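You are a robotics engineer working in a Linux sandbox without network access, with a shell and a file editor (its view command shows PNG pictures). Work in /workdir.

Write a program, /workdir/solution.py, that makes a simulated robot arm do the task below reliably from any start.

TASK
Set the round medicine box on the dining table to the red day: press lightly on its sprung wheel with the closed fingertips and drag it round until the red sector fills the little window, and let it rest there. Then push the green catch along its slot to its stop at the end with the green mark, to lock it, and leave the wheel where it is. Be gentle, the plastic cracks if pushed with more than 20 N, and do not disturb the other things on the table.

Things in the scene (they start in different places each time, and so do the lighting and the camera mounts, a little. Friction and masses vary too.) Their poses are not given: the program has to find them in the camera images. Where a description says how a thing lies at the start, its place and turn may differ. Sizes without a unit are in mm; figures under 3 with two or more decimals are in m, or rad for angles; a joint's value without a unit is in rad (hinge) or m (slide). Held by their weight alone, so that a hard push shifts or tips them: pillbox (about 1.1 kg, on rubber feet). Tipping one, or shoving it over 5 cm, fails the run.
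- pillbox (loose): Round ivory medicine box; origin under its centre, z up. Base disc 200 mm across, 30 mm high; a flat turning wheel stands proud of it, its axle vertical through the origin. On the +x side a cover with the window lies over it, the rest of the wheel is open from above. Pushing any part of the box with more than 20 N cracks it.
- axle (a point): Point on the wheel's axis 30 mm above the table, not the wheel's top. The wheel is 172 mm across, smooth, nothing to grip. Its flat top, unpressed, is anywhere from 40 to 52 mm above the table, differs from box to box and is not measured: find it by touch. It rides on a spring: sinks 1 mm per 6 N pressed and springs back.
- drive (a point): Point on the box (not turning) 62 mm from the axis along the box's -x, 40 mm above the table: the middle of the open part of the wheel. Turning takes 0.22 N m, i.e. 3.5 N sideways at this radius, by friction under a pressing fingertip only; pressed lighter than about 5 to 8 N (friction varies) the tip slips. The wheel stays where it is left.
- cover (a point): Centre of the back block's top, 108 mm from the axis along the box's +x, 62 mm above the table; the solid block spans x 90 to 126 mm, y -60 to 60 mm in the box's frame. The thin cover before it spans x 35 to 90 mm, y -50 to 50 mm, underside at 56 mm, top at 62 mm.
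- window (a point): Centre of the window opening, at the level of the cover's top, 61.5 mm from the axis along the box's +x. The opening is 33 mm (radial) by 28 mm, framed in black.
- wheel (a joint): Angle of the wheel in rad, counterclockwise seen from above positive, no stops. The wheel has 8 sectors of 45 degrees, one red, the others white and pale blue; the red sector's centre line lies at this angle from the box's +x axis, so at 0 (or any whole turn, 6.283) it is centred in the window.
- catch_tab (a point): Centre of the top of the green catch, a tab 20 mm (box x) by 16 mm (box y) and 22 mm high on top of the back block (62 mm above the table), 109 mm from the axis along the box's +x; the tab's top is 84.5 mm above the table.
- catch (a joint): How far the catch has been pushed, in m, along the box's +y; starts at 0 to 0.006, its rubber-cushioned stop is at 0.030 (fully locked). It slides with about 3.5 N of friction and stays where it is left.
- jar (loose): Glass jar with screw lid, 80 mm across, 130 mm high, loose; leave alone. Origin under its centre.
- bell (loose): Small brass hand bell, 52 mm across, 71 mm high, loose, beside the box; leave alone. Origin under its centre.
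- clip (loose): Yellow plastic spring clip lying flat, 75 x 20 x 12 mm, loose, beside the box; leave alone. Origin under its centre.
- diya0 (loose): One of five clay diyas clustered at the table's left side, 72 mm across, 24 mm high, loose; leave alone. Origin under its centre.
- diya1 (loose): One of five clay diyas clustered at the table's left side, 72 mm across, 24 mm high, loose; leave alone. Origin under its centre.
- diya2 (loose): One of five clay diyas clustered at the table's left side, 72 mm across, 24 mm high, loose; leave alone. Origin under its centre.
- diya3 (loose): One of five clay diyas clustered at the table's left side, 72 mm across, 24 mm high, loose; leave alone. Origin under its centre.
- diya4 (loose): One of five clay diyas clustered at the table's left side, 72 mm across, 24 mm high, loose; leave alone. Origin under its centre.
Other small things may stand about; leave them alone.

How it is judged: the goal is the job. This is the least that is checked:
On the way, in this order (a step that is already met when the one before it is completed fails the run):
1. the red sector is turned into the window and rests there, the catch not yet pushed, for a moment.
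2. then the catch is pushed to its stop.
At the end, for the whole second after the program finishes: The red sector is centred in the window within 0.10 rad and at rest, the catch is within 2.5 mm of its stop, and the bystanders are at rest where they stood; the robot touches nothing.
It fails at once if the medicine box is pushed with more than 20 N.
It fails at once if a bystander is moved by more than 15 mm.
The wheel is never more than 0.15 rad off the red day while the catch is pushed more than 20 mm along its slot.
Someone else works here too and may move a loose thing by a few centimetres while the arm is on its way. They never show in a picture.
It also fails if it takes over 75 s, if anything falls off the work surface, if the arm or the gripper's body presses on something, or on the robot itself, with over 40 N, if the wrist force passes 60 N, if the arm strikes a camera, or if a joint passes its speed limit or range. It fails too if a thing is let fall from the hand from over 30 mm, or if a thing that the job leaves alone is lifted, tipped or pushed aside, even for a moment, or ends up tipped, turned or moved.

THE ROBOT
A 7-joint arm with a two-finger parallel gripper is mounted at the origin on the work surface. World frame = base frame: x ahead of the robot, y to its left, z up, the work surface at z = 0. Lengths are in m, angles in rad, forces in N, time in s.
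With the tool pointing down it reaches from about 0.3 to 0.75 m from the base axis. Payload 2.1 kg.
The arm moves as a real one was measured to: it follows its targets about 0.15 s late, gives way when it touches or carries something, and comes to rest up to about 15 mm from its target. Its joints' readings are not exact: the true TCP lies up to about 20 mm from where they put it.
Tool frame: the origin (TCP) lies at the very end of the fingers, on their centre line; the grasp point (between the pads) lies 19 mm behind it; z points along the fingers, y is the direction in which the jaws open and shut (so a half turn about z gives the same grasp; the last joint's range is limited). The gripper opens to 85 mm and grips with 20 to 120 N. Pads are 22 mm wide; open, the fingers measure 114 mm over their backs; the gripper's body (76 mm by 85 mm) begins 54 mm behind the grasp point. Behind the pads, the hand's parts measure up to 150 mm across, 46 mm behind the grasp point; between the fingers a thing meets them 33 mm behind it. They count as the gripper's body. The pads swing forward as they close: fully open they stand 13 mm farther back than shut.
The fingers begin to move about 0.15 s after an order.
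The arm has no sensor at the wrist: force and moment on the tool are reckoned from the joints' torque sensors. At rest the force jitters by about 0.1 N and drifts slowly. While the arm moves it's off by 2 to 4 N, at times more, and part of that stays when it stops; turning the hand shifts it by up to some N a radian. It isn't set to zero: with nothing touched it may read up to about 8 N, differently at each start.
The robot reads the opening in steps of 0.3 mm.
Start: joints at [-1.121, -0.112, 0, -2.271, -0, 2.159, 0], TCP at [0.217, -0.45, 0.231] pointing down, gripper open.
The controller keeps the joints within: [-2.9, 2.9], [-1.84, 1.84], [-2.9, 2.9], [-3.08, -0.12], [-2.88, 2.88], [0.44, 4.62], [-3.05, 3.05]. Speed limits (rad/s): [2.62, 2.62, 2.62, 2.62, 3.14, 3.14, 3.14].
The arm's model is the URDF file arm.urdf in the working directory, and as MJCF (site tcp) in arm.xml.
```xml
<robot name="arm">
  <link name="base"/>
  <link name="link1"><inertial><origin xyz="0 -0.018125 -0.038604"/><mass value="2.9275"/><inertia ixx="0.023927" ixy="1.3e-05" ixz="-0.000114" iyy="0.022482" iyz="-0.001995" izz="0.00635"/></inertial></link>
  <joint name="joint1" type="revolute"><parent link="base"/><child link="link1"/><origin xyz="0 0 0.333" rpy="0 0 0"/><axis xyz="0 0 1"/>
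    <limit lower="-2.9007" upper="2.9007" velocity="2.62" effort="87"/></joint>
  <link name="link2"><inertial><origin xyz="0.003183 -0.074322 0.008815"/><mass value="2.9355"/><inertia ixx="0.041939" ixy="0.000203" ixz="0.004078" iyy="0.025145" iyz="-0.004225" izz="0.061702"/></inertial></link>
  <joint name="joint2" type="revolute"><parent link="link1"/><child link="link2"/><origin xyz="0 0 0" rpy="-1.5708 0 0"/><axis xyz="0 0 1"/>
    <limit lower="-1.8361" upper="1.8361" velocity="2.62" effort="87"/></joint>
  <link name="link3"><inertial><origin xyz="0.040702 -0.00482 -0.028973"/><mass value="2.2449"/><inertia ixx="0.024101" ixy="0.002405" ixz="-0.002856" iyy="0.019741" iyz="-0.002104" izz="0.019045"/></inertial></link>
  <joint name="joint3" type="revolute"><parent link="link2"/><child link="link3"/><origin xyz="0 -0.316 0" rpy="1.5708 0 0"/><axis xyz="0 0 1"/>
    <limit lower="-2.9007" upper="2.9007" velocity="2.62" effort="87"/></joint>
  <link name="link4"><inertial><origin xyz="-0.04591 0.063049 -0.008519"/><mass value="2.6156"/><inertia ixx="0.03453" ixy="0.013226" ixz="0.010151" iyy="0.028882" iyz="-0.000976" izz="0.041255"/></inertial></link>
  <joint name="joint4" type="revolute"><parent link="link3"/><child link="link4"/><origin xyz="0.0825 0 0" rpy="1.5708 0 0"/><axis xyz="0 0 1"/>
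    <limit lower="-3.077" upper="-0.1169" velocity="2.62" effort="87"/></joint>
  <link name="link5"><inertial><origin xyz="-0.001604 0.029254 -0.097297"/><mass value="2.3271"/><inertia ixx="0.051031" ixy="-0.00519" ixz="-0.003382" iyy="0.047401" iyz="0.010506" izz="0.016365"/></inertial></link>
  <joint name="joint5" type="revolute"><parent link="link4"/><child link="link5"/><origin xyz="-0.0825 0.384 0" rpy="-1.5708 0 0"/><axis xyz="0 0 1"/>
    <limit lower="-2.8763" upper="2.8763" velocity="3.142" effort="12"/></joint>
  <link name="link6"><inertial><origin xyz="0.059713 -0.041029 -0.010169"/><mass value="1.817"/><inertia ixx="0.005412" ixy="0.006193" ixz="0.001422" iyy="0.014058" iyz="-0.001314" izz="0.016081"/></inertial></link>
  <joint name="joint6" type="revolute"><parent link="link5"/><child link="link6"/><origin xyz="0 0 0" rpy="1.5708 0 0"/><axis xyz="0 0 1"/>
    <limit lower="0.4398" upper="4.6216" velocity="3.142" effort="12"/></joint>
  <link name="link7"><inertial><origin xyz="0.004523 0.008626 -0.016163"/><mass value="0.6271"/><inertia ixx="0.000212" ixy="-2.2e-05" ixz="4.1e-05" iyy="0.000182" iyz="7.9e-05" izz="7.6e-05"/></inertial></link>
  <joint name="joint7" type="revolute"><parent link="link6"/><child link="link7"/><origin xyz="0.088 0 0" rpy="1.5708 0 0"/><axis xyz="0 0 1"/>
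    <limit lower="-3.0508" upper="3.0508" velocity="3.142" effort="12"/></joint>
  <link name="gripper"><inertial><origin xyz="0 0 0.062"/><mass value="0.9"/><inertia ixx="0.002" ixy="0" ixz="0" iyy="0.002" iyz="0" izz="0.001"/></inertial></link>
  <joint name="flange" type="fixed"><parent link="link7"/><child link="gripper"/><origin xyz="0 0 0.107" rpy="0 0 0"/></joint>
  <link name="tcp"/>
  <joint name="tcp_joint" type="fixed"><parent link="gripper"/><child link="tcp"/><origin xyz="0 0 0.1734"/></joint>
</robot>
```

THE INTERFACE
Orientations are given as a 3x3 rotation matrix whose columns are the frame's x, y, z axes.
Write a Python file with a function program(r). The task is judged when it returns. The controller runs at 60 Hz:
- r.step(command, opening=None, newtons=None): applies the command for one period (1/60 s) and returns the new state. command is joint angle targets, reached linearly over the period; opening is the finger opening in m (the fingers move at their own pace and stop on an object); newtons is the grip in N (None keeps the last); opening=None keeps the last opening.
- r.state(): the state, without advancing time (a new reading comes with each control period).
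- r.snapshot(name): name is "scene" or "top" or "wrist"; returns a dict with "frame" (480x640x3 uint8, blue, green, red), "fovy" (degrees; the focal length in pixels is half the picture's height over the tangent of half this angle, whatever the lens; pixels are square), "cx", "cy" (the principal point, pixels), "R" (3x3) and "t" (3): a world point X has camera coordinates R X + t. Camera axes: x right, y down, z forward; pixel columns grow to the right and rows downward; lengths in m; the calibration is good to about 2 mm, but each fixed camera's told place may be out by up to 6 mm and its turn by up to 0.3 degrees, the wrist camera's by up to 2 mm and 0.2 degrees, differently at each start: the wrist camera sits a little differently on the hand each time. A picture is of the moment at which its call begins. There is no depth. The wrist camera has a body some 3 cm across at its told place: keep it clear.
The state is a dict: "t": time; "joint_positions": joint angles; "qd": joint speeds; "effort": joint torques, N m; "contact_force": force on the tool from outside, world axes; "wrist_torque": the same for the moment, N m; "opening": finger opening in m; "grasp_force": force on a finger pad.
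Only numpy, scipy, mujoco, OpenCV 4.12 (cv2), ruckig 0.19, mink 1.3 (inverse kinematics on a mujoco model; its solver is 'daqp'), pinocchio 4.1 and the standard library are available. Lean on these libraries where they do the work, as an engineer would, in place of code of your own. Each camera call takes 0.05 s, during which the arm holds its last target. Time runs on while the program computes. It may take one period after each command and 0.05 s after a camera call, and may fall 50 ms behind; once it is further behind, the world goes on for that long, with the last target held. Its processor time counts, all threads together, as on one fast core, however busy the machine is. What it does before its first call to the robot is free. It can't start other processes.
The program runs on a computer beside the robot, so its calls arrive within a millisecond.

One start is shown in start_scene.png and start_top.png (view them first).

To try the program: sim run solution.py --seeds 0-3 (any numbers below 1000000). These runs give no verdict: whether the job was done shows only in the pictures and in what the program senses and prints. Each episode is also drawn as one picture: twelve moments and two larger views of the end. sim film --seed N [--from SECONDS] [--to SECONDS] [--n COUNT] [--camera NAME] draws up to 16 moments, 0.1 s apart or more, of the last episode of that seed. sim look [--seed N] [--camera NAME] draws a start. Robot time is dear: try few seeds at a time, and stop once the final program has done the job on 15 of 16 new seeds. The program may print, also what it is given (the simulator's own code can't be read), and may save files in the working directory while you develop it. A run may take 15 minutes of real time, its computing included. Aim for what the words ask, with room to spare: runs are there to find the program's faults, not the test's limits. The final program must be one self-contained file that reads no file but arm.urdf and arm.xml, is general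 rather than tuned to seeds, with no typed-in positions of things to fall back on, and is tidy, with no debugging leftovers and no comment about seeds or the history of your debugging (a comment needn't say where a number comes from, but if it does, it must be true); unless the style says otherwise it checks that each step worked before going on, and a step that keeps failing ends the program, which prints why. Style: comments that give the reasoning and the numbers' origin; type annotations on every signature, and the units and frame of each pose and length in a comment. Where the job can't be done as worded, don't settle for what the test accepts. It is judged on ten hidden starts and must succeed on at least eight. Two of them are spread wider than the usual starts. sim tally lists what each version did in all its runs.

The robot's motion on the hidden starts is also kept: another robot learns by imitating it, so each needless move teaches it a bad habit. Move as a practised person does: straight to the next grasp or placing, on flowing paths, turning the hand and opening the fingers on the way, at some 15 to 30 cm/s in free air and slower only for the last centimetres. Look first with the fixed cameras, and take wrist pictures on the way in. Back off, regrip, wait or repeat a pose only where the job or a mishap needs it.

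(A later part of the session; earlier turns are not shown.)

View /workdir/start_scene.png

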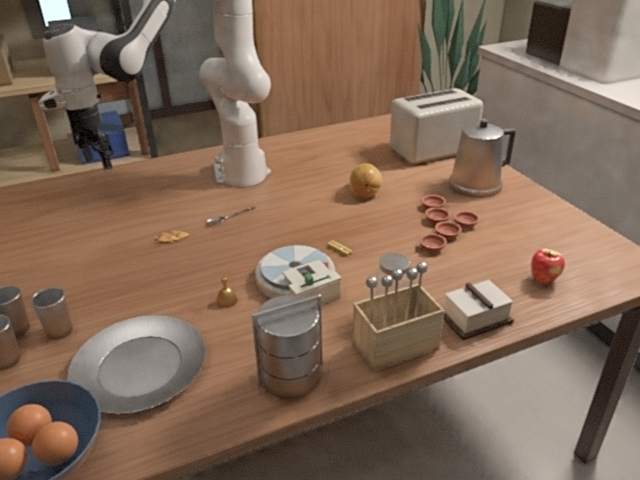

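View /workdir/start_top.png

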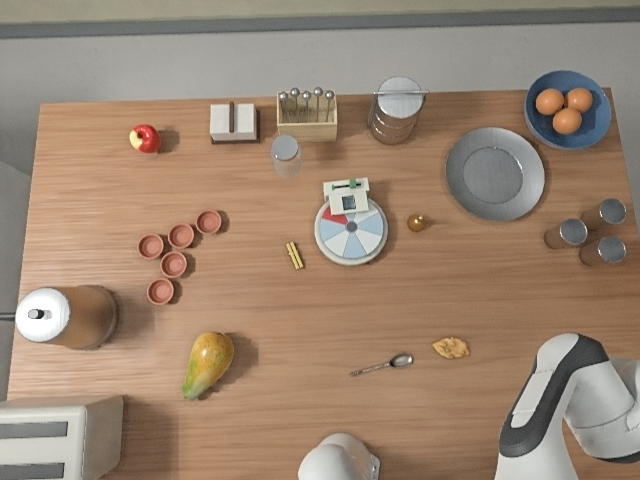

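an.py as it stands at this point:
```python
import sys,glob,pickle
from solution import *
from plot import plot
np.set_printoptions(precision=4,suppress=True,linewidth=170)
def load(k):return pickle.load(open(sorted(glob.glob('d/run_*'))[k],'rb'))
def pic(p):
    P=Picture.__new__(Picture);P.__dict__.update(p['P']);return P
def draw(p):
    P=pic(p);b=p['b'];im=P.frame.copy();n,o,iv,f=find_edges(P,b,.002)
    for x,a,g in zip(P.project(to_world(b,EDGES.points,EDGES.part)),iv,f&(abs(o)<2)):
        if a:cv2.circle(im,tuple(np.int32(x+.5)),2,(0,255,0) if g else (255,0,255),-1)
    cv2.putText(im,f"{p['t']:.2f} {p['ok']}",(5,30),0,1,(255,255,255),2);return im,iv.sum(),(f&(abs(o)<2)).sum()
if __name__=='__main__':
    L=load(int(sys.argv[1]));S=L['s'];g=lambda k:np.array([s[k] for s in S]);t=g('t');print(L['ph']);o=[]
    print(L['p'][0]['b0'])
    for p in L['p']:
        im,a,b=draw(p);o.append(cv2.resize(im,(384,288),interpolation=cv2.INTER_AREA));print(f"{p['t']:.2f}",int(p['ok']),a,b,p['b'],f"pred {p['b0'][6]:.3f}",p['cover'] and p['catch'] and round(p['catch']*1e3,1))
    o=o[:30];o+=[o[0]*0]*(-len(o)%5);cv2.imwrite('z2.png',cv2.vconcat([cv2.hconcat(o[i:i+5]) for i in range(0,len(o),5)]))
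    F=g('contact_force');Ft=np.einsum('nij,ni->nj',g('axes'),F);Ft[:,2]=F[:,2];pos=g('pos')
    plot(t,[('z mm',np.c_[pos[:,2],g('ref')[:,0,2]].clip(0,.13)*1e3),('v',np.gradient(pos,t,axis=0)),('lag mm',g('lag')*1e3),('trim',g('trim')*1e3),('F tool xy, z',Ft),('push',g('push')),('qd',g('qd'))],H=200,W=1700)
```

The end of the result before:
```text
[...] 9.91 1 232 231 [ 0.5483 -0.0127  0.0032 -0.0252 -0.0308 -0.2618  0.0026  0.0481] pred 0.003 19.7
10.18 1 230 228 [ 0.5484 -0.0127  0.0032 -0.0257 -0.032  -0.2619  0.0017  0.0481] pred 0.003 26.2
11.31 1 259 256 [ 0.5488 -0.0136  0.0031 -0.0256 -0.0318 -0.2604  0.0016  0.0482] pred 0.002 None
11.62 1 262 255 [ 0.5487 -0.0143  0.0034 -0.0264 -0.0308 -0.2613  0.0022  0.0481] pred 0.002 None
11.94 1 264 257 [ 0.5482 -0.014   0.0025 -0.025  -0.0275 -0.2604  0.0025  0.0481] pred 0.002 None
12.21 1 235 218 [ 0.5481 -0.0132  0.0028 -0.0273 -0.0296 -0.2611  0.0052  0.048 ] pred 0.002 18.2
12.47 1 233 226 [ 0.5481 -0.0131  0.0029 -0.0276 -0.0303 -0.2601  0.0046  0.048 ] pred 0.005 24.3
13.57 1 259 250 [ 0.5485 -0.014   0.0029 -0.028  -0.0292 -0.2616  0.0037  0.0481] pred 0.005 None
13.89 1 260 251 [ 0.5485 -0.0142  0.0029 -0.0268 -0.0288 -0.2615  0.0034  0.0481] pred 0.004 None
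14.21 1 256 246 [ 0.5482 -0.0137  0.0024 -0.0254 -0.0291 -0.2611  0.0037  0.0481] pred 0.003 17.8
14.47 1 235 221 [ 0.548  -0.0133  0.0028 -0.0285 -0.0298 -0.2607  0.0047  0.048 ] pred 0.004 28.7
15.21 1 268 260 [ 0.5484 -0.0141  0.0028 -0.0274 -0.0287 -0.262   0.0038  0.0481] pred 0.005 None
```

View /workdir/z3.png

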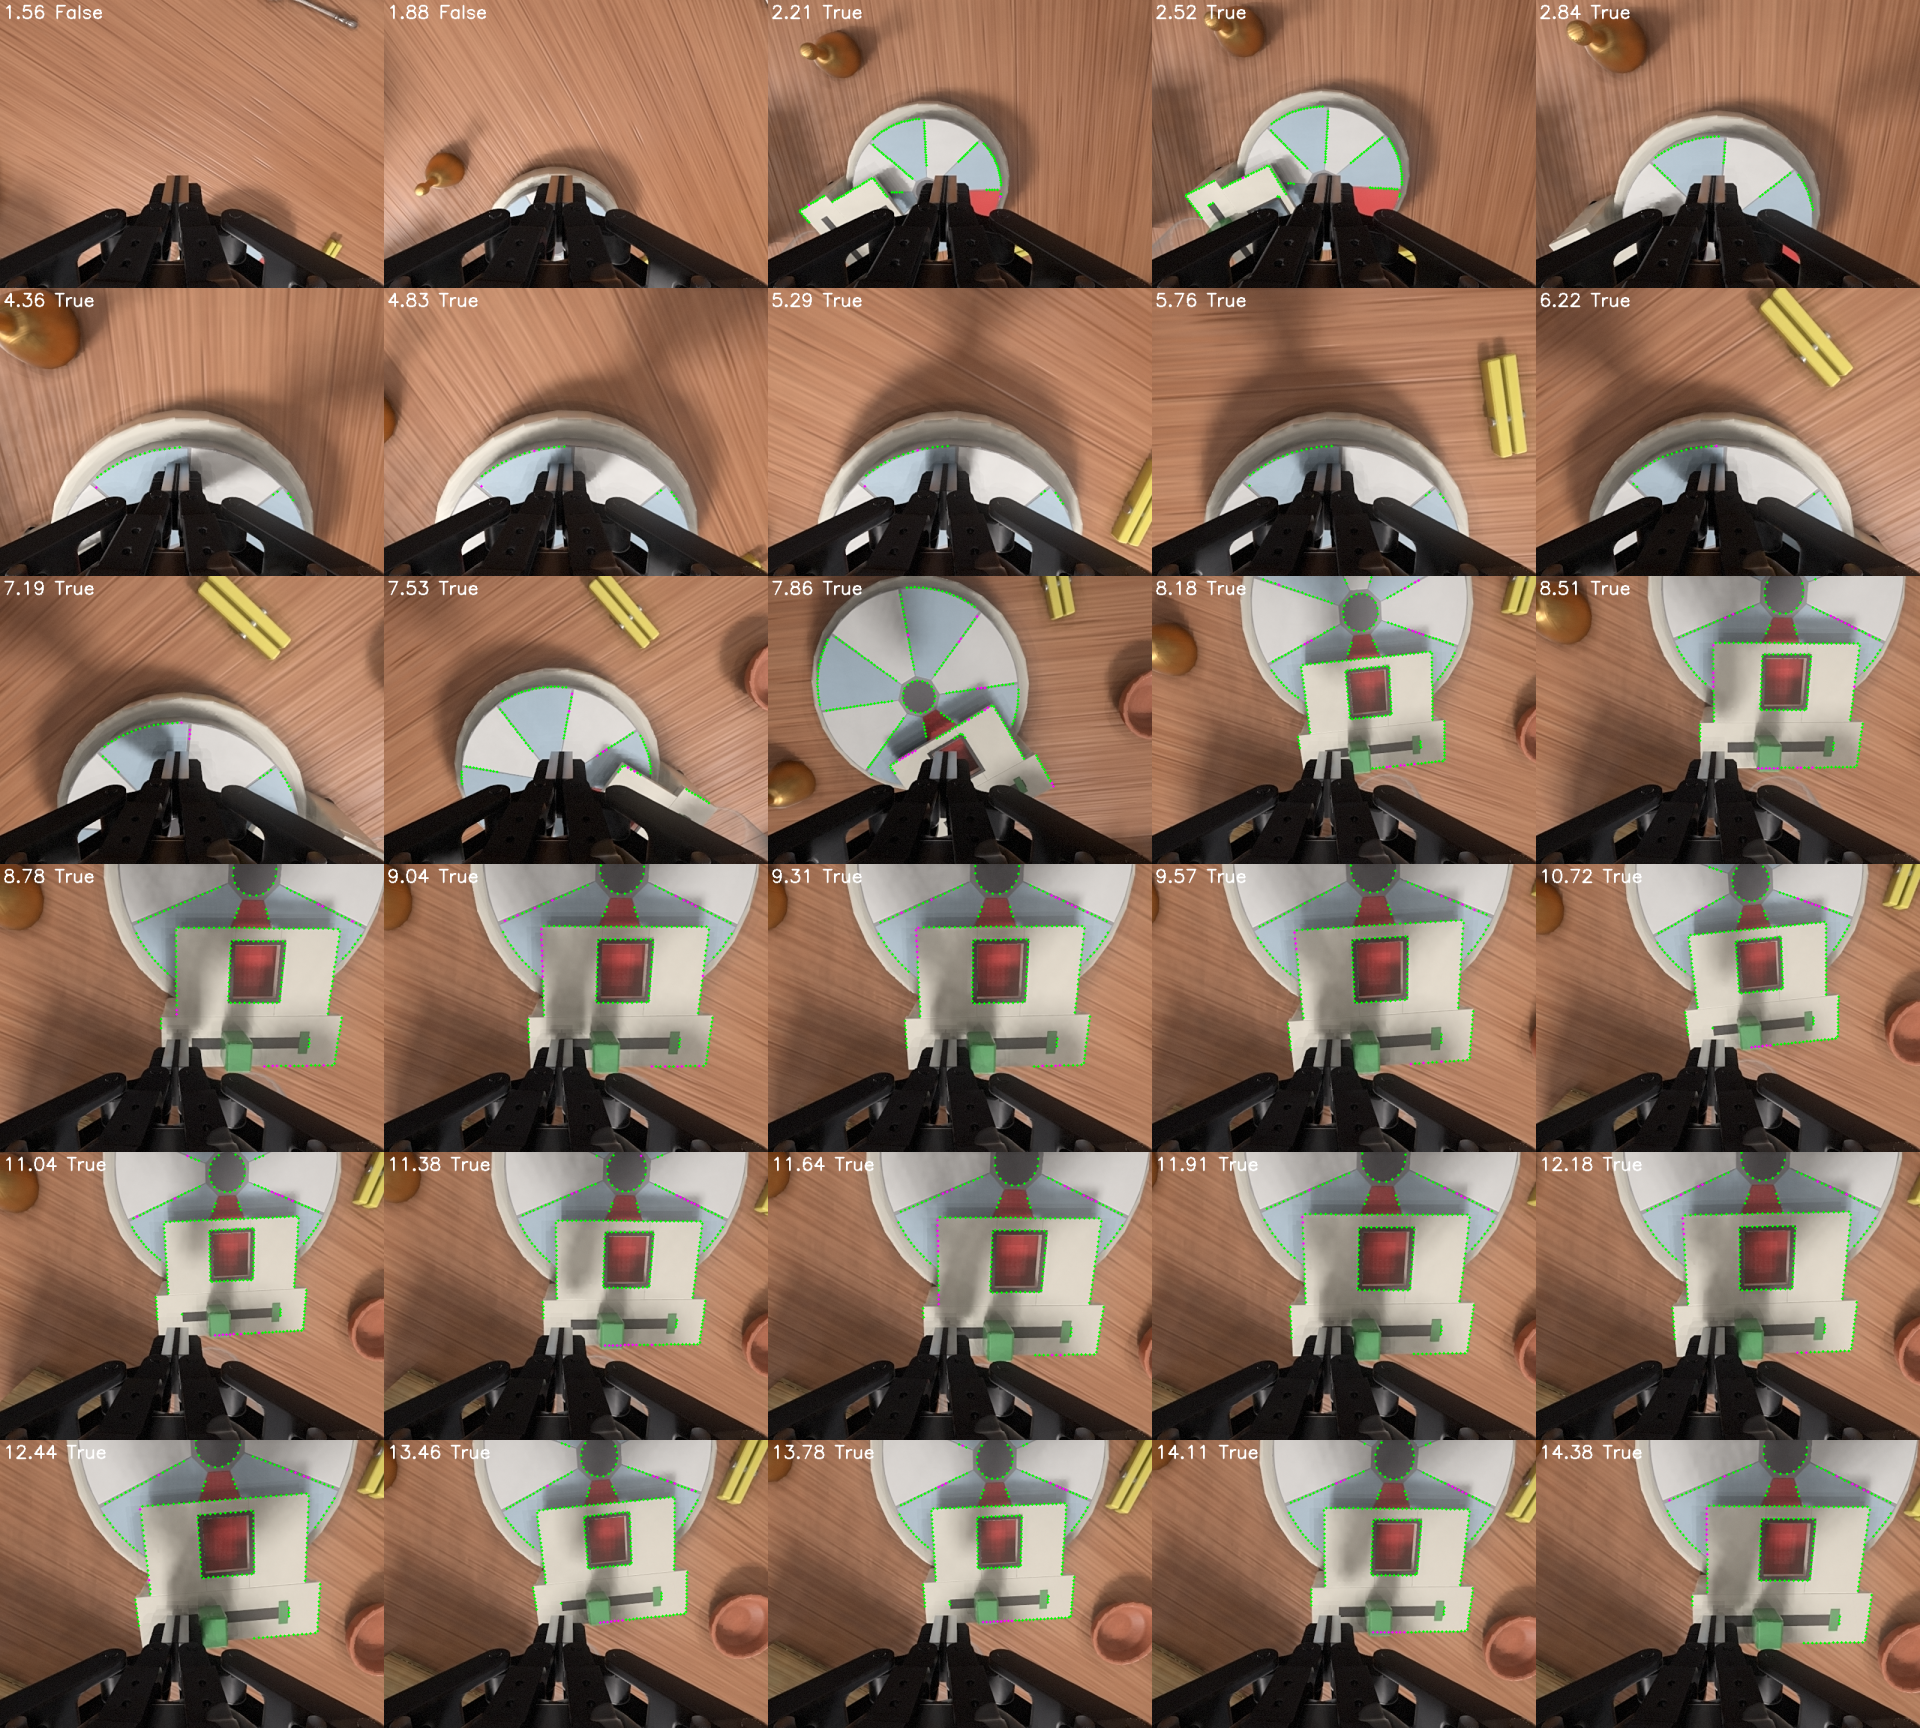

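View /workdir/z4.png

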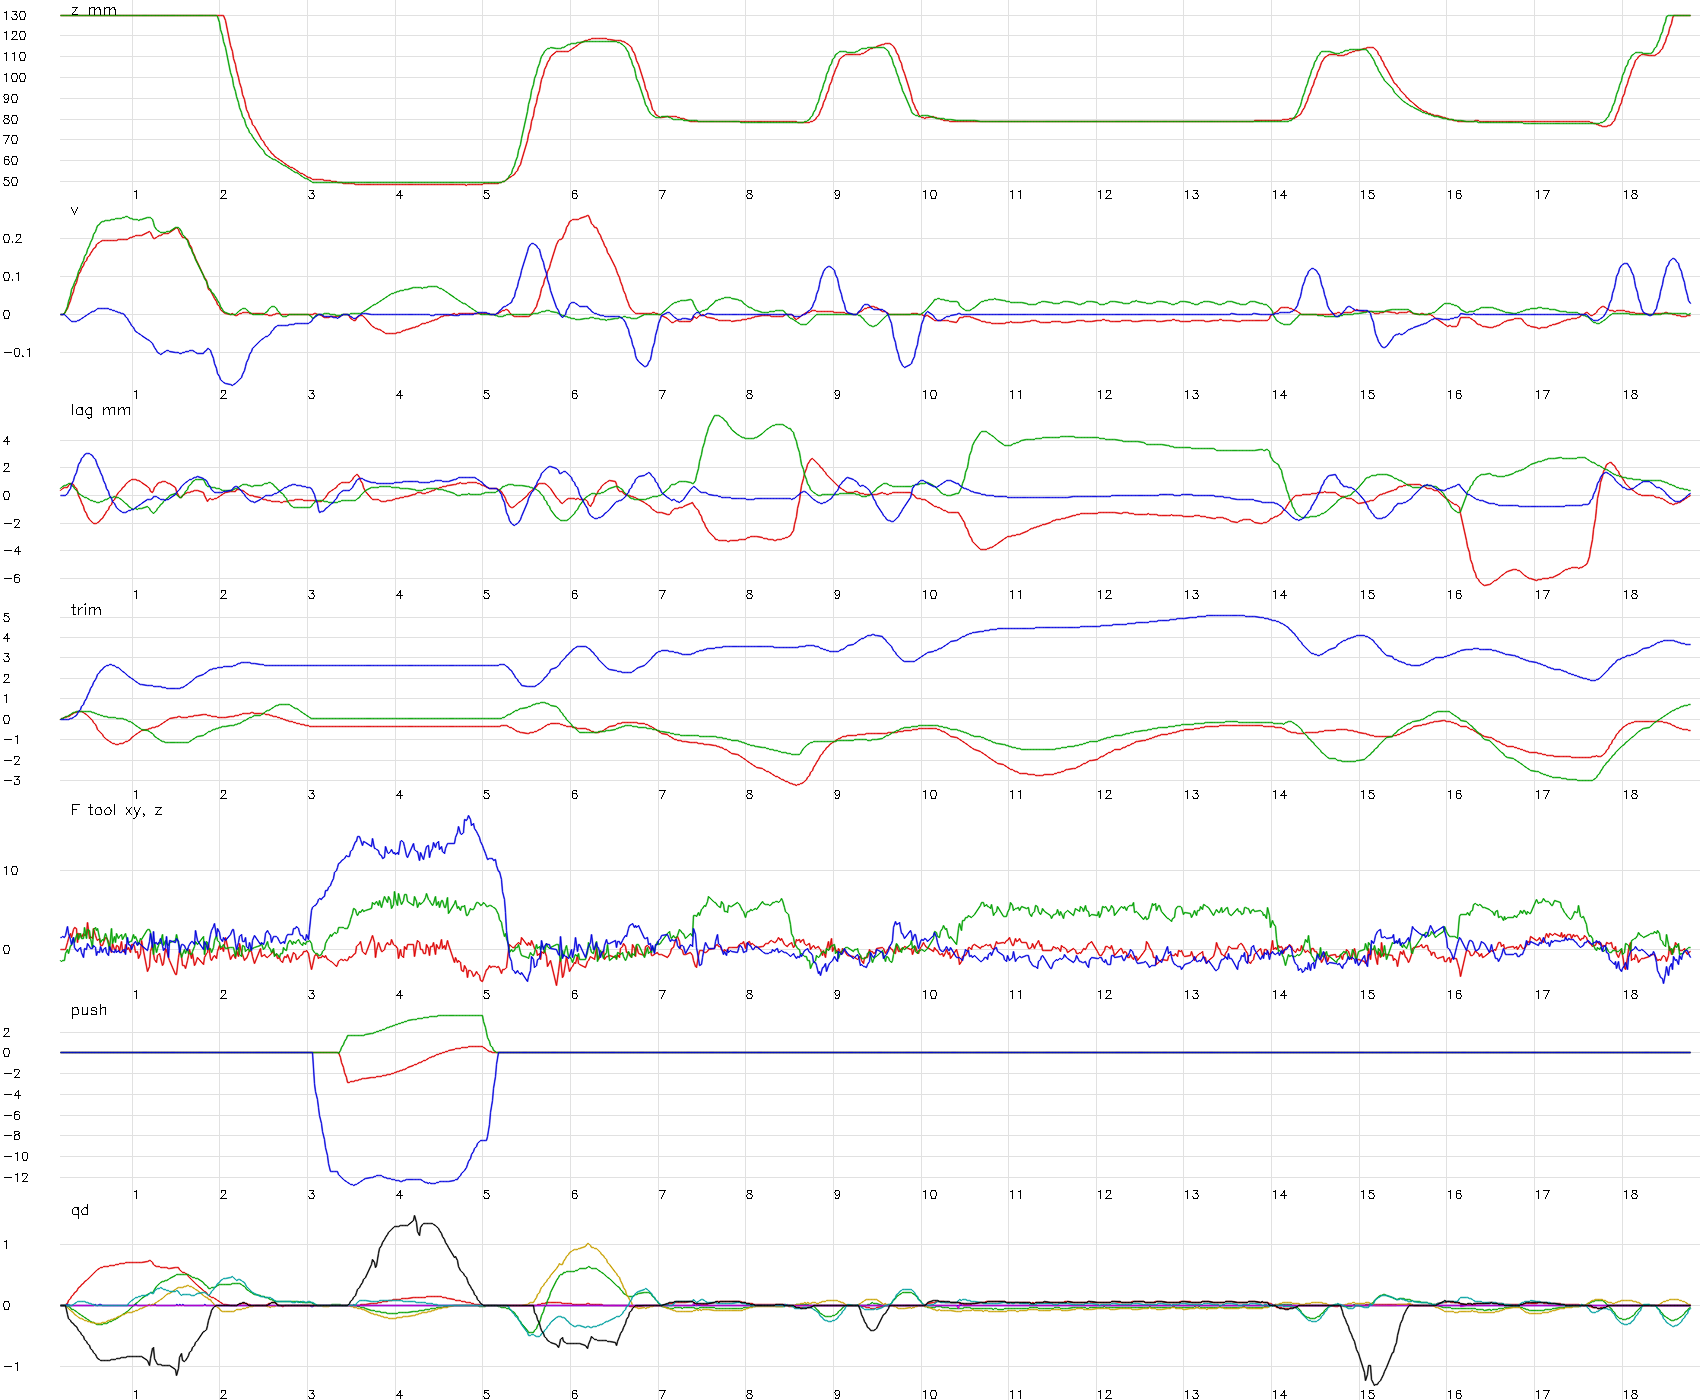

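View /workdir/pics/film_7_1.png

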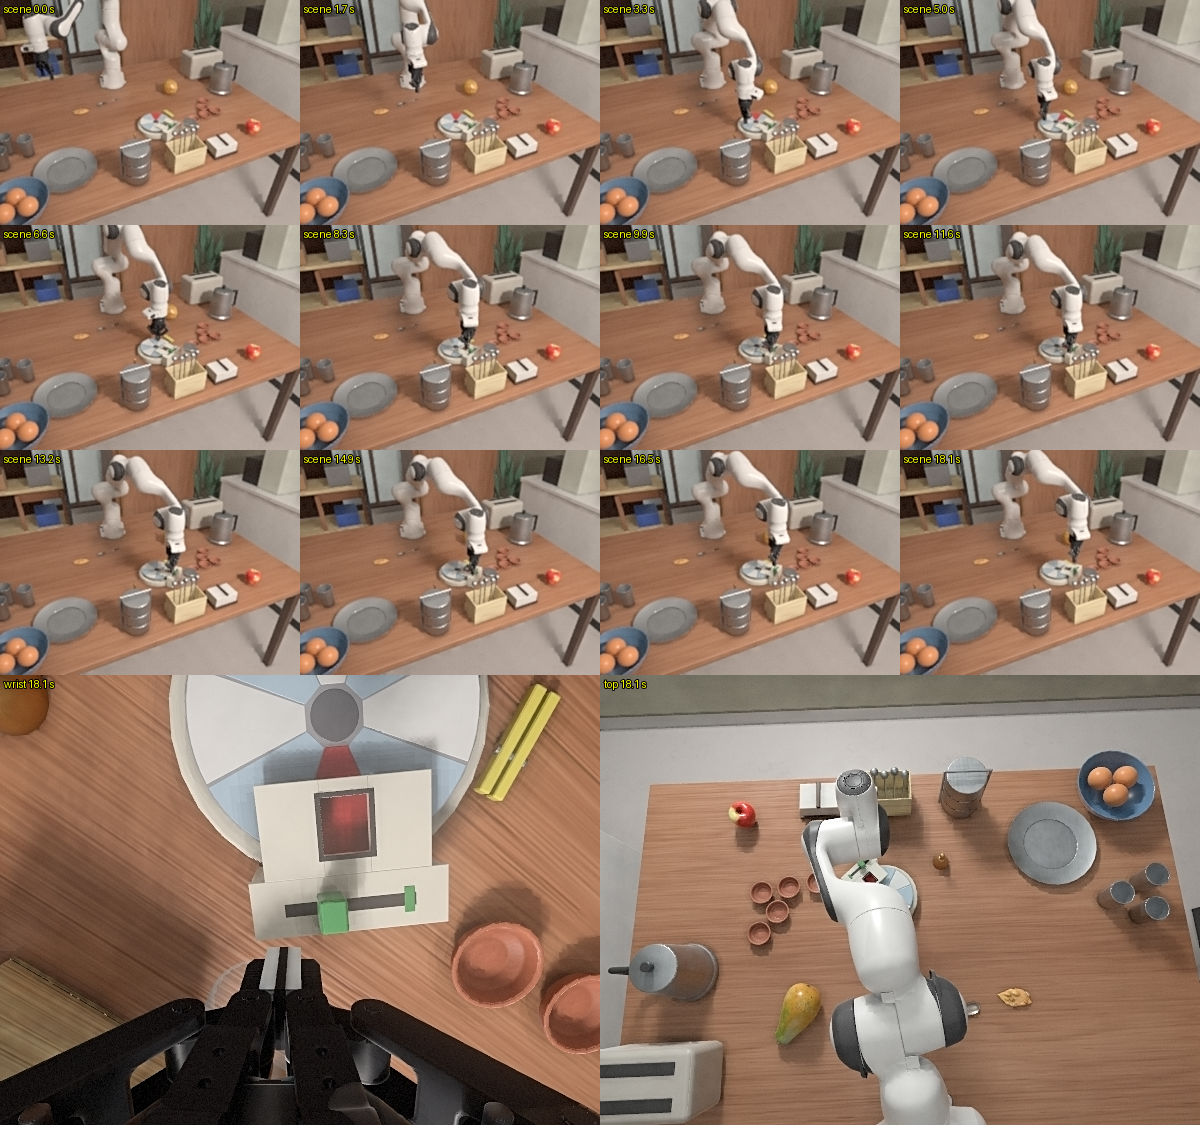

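```bash
cd /workdir; python - <<'E'
from an import *
rows=[];ys=np.arange(-.04,.03,.0002)
for k in range(4):
    L=load(k);R=[];est=[]
    for p in L['p']:
        if not p['cover']:continue
        P=pic(p);b=p['b'];y,z=np.meshgrid(ys,np.linspace(.0635,.068,5));c,f=P.sample(P.project(to_world(b,np.dstack([0*y+.099,y,z]))))
        g=(c@GREEN).mean(0);g[~f.all(0)]=np.nan;eye=(P.eye-b[:3])@attitude(b)
        if eye[0]>0.02:R.append(g)
        ker=np.r_[[-1]*15,[0]*2,[1]*15,[0]*40,[1]*15,[0]*2,[-1]*15]/30;r=np.correlate(np.nan_to_num(g,nan=np.nanmin(g) if np.isfinite(g).any() else 0),ker,'same');est.append((round(p['t'],1),round(ys[r.argmax()]*1e3+20,1),round(r.max(),2)))
    print([tuple(map(float,e)) for e in est]);rows.append((str(k),np.array(R[::max(1,len(R)//6)][:7]).T))
plot(ys*1e3/5,rows,H=250)
# force bias in free air
A=[];Bs=[]
for k in range(4):
    L=load(k);S=L['s'];ph=L['ph'];t=np.array([s['t'] for s in S]);free=(t<ph[2][1]-.2)|((t>ph[3][1]+.3)&(t<ph[4][1]))
    qd=np.array([s['qd'] for s in S])[free];F=np.array([s['contact_force'][2] for s in S])[free]
    X_=np.c_[np.tanh(qd[:,[1,3,5]]/.02),np.ones(len(F))];c=np.linalg.lstsq(X_,F,rcond=None)[0];print(k,c,F.std(),(F-X_@c).std(),ph[2][2])
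    d=(t>ph[2][1])&(t<ph[3][1]);Fd=np.array([s['contact_force'][2] for s in S])[d];qd=np.array([s['qd'] for s in S])[d];N=Fd-np.c_[np.tanh(qd[:,[1,3,5]]/.02),np.ones(len(Fd))]@c
    print('  N model',np.convolve(N,np.ones(6)/6,'valid')[::8].round(1))
E
```

View /workdir/z.png

```text
[(1.5, 5.0, 0.17), (1.9, 5.8, 0.19), (7.2, 5.4, 0.12), (7.5, 5.4, 0.12), (7.9, 5.2, 0.13), (8.3, 8.6, 0.15), (9.2, 11.6, 0.11), (9.5, 11.6, 0.11), (9.9, 11.4, 0.12), (10.3, 11.6, 0.15), (10.7, 19.2, 0.15), (11.1, 32.0, 0.14), (12.5, 31.8, 0.11), (12.9, 31.8, 0.1), (13.3, 31.8, 0.12), (13.6, 31.6, 0.13), (15.2, 31.8, 0.1)]
[(2.5, -13.0, 0.01), (7.9, -20.0, 0.0), (8.2, 9.2, 0.09), (8.5, 6.8, 0.08), (8.8, 6.6, 0.09), (9.0, 6.8, 0.11), (9.3, 8.0, 0.13), (9.6, 8.2, 0.12), (10.7, 7.2, 0.08), (11.0, 7.2, 0.08), (11.4, 7.0, 0.09), (11.6, 7.0, 0.1), (11.9, 7.0, 0.12), (12.2, 7.8, 0.12), (12.4, 8.0, 0.13), (13.5, 7.2, 0.07), (13.8, 7.2, 0.08), (14.1, 7.0, 0.08), (14.4, 7.0, 0.09), (14.6, 6.8, 0.12), (14.9, 8.4, 0.12), (15.2, 8.4, 0.12), (16.2, 7.4, 0.08)]
[(6.4, 11.2, 0.09), (6.8, 4.0, 0.1), (7.0, 4.0, 0.11), (7.3, 4.0, 0.13), (7.6, 8.0, 0.14), (7.8, 11.2, 0.15), (8.1, 11.8, 0.16), (9.2, 13.0, 0.1), (9.5, 12.6, 0.09), (9.8, 12.4, 0.1), (10.1, 12.4, 0.13), (10.3, 12.4, 0.12), (10.6, 13.4, 0.15), (10.9, 13.8, 0.15), (11.1, 14.0, 0.17), (11.4, 14.2, 0.16), (11.7, 14.4, 0.15), (11.9, 14.4, 0.15), (12.2, 14.6, 0.16), (12.5, 15.0, 0.16), (12.7, 14.8, 0.15), (13.0, 15.0, 0.15), (13.3, 15.4, 0.15), (13.5, 15.2, 0.15), (13.8, 15.4, 0.13), (14.7, 13.4, 0.11), (15.0, 13.4, 0.11), (15.3, 13.0, 0.14), (15.6, 12.6, 0.15), (15.9, 12.4, 0.16), (16.2, 13.4, 0.16), (16.4, 14.0, 0.17), (16.7, 15.0, 0.17), (17.0, 17.6, 0.17), (17.2, 27.2, 0.18), (18.2, 31.4, 0.12)]
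[(1.7, 3.0, 0.15), (2.1, 3.8, 0.14), (2.4, 43.0, 0.01), (8.2, -20.0, 0.0), (8.5, 2.6, 0.07), (8.8, 2.6, 0.08), (9.1, 2.6, 0.09), (9.4, 5.8, 0.09), (9.6, 11.0, 0.09), (9.9, 23.2, 0.09), (10.2, 29.8, 0.09), (11.3, 31.6, 0.06), (11.6, 31.2, 0.07), (11.9, 31.0, 0.07), (12.2, 31.0, 0.09), (12.5, 31.0, 0.09), (13.6, 31.2, 0.07), (13.9, 31.0, 0.07), (14.2, 31.0, 0.07), (14.5, 30.8, 0.1), (15.2, 31.0, 0.06)]
0 [ 0.6038 -0.464   0.1394 -4.5967] 0.9860445080571563 0.7868296125110185 (np.float64(-3.743482107859193),)
  N model [ 6.3  7.6  9.6 12.1 13.5 12.5 11.7 12.9 12.7 12.3 11.9 14.  13.9 13.2 12.2 11.8 12.  12. ]
1 [ 0.8079 -0.4323  0.4341 -0.8884] 1.0746950791182925 0.7669488057178616 (np.float64(0.48113691424055116),)
  N model [ 4.4  7.2 11.  12.4 14.2 12.1 13.3 13.5 12.4 13.2 12.8 13.  13.2 14.8 11.2 12.7 12.4 12.7 13.2 13.  13.7 13.9]
2 [ 0.6932 -0.3437  0.3267  0.2657] 1.1653151672508995 0.9135781728787846 (np.float64(1.1821682549129238),)
  N model [ 5.5  7.5 10.5 12.3 13.3 11.8 12.  12.7 11.6 12.6 12.8 14.5 15.9 13.1]
3 [ 0.6093 -0.4106  0.3783 -3.7852] 1.0655576489054064 0.834492594098965 (np.float64(-2.523947221098461),)
  N model [ 6.7  9.1 11.8 13.5 13.5 10.9 11.7 11.7 12.2 12.2 13.1 12.7 11.9 13.3 13.  13.3 12.5 12.6 13.  12.8 13.1 12.4]
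```

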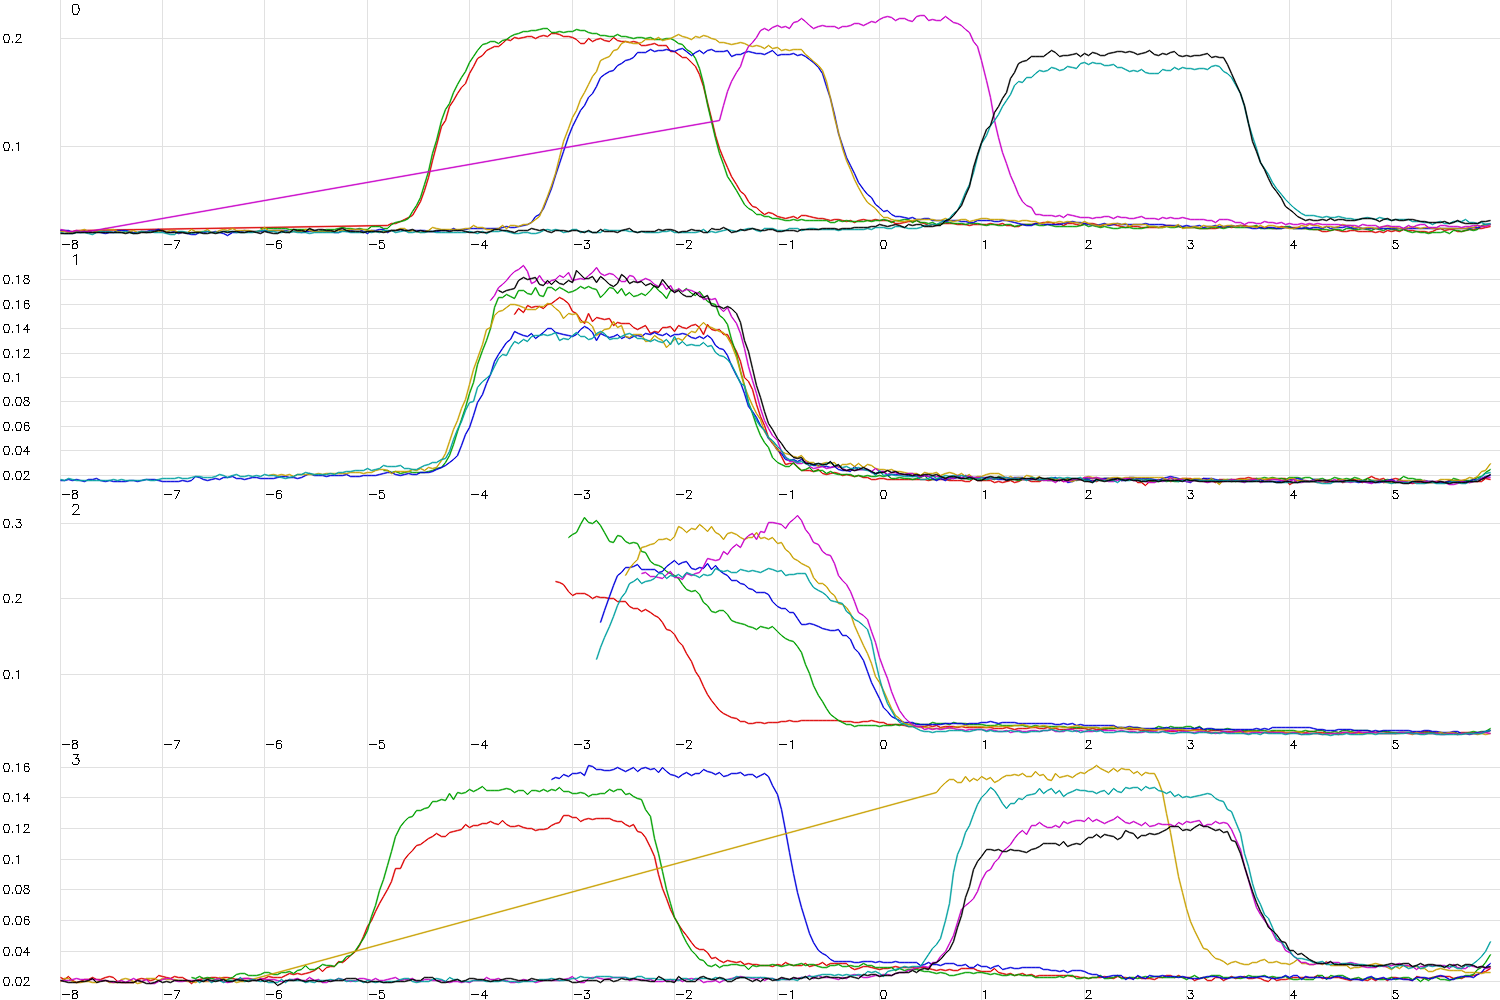

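```bash
cd /workdir; python - <<'E'
from an import *
rows=[]
for k in (2,1):
    L=load(k);S=L['s'];ph=L['ph'];S=[s for s in S if ph[2][1]-.3<s['t']<ph[3][1]+.2];g=lambda k:np.array([s[k] for s in S]);t=g('t')
    F=g('contact_force');Ft=np.einsum('nij,ni->nj',g('axes'),F);Ft[:,2]=F[:,2]
    plot(t,[('F',Ft),('qd 2 4 6 1 3 5',g('qd')[:,[1,3,5,0,2,4]].clip(-.15,.15)),('planned',np.gradient(g('qp'),t,axis=0)[:,[1,3,5,0,2,4]].clip(-.15,.15)),('lag tool',np.einsum('nij,ni->nj',g('axes'),g('lag'))*1e3)],fn=f'y{k}.png',W=900,H=260)
cv2.imwrite('z.png',cv2.hconcat([cv2.imread('y2.png'),cv2.imread('y1.png')]))
E
```

View /workdir/z.png

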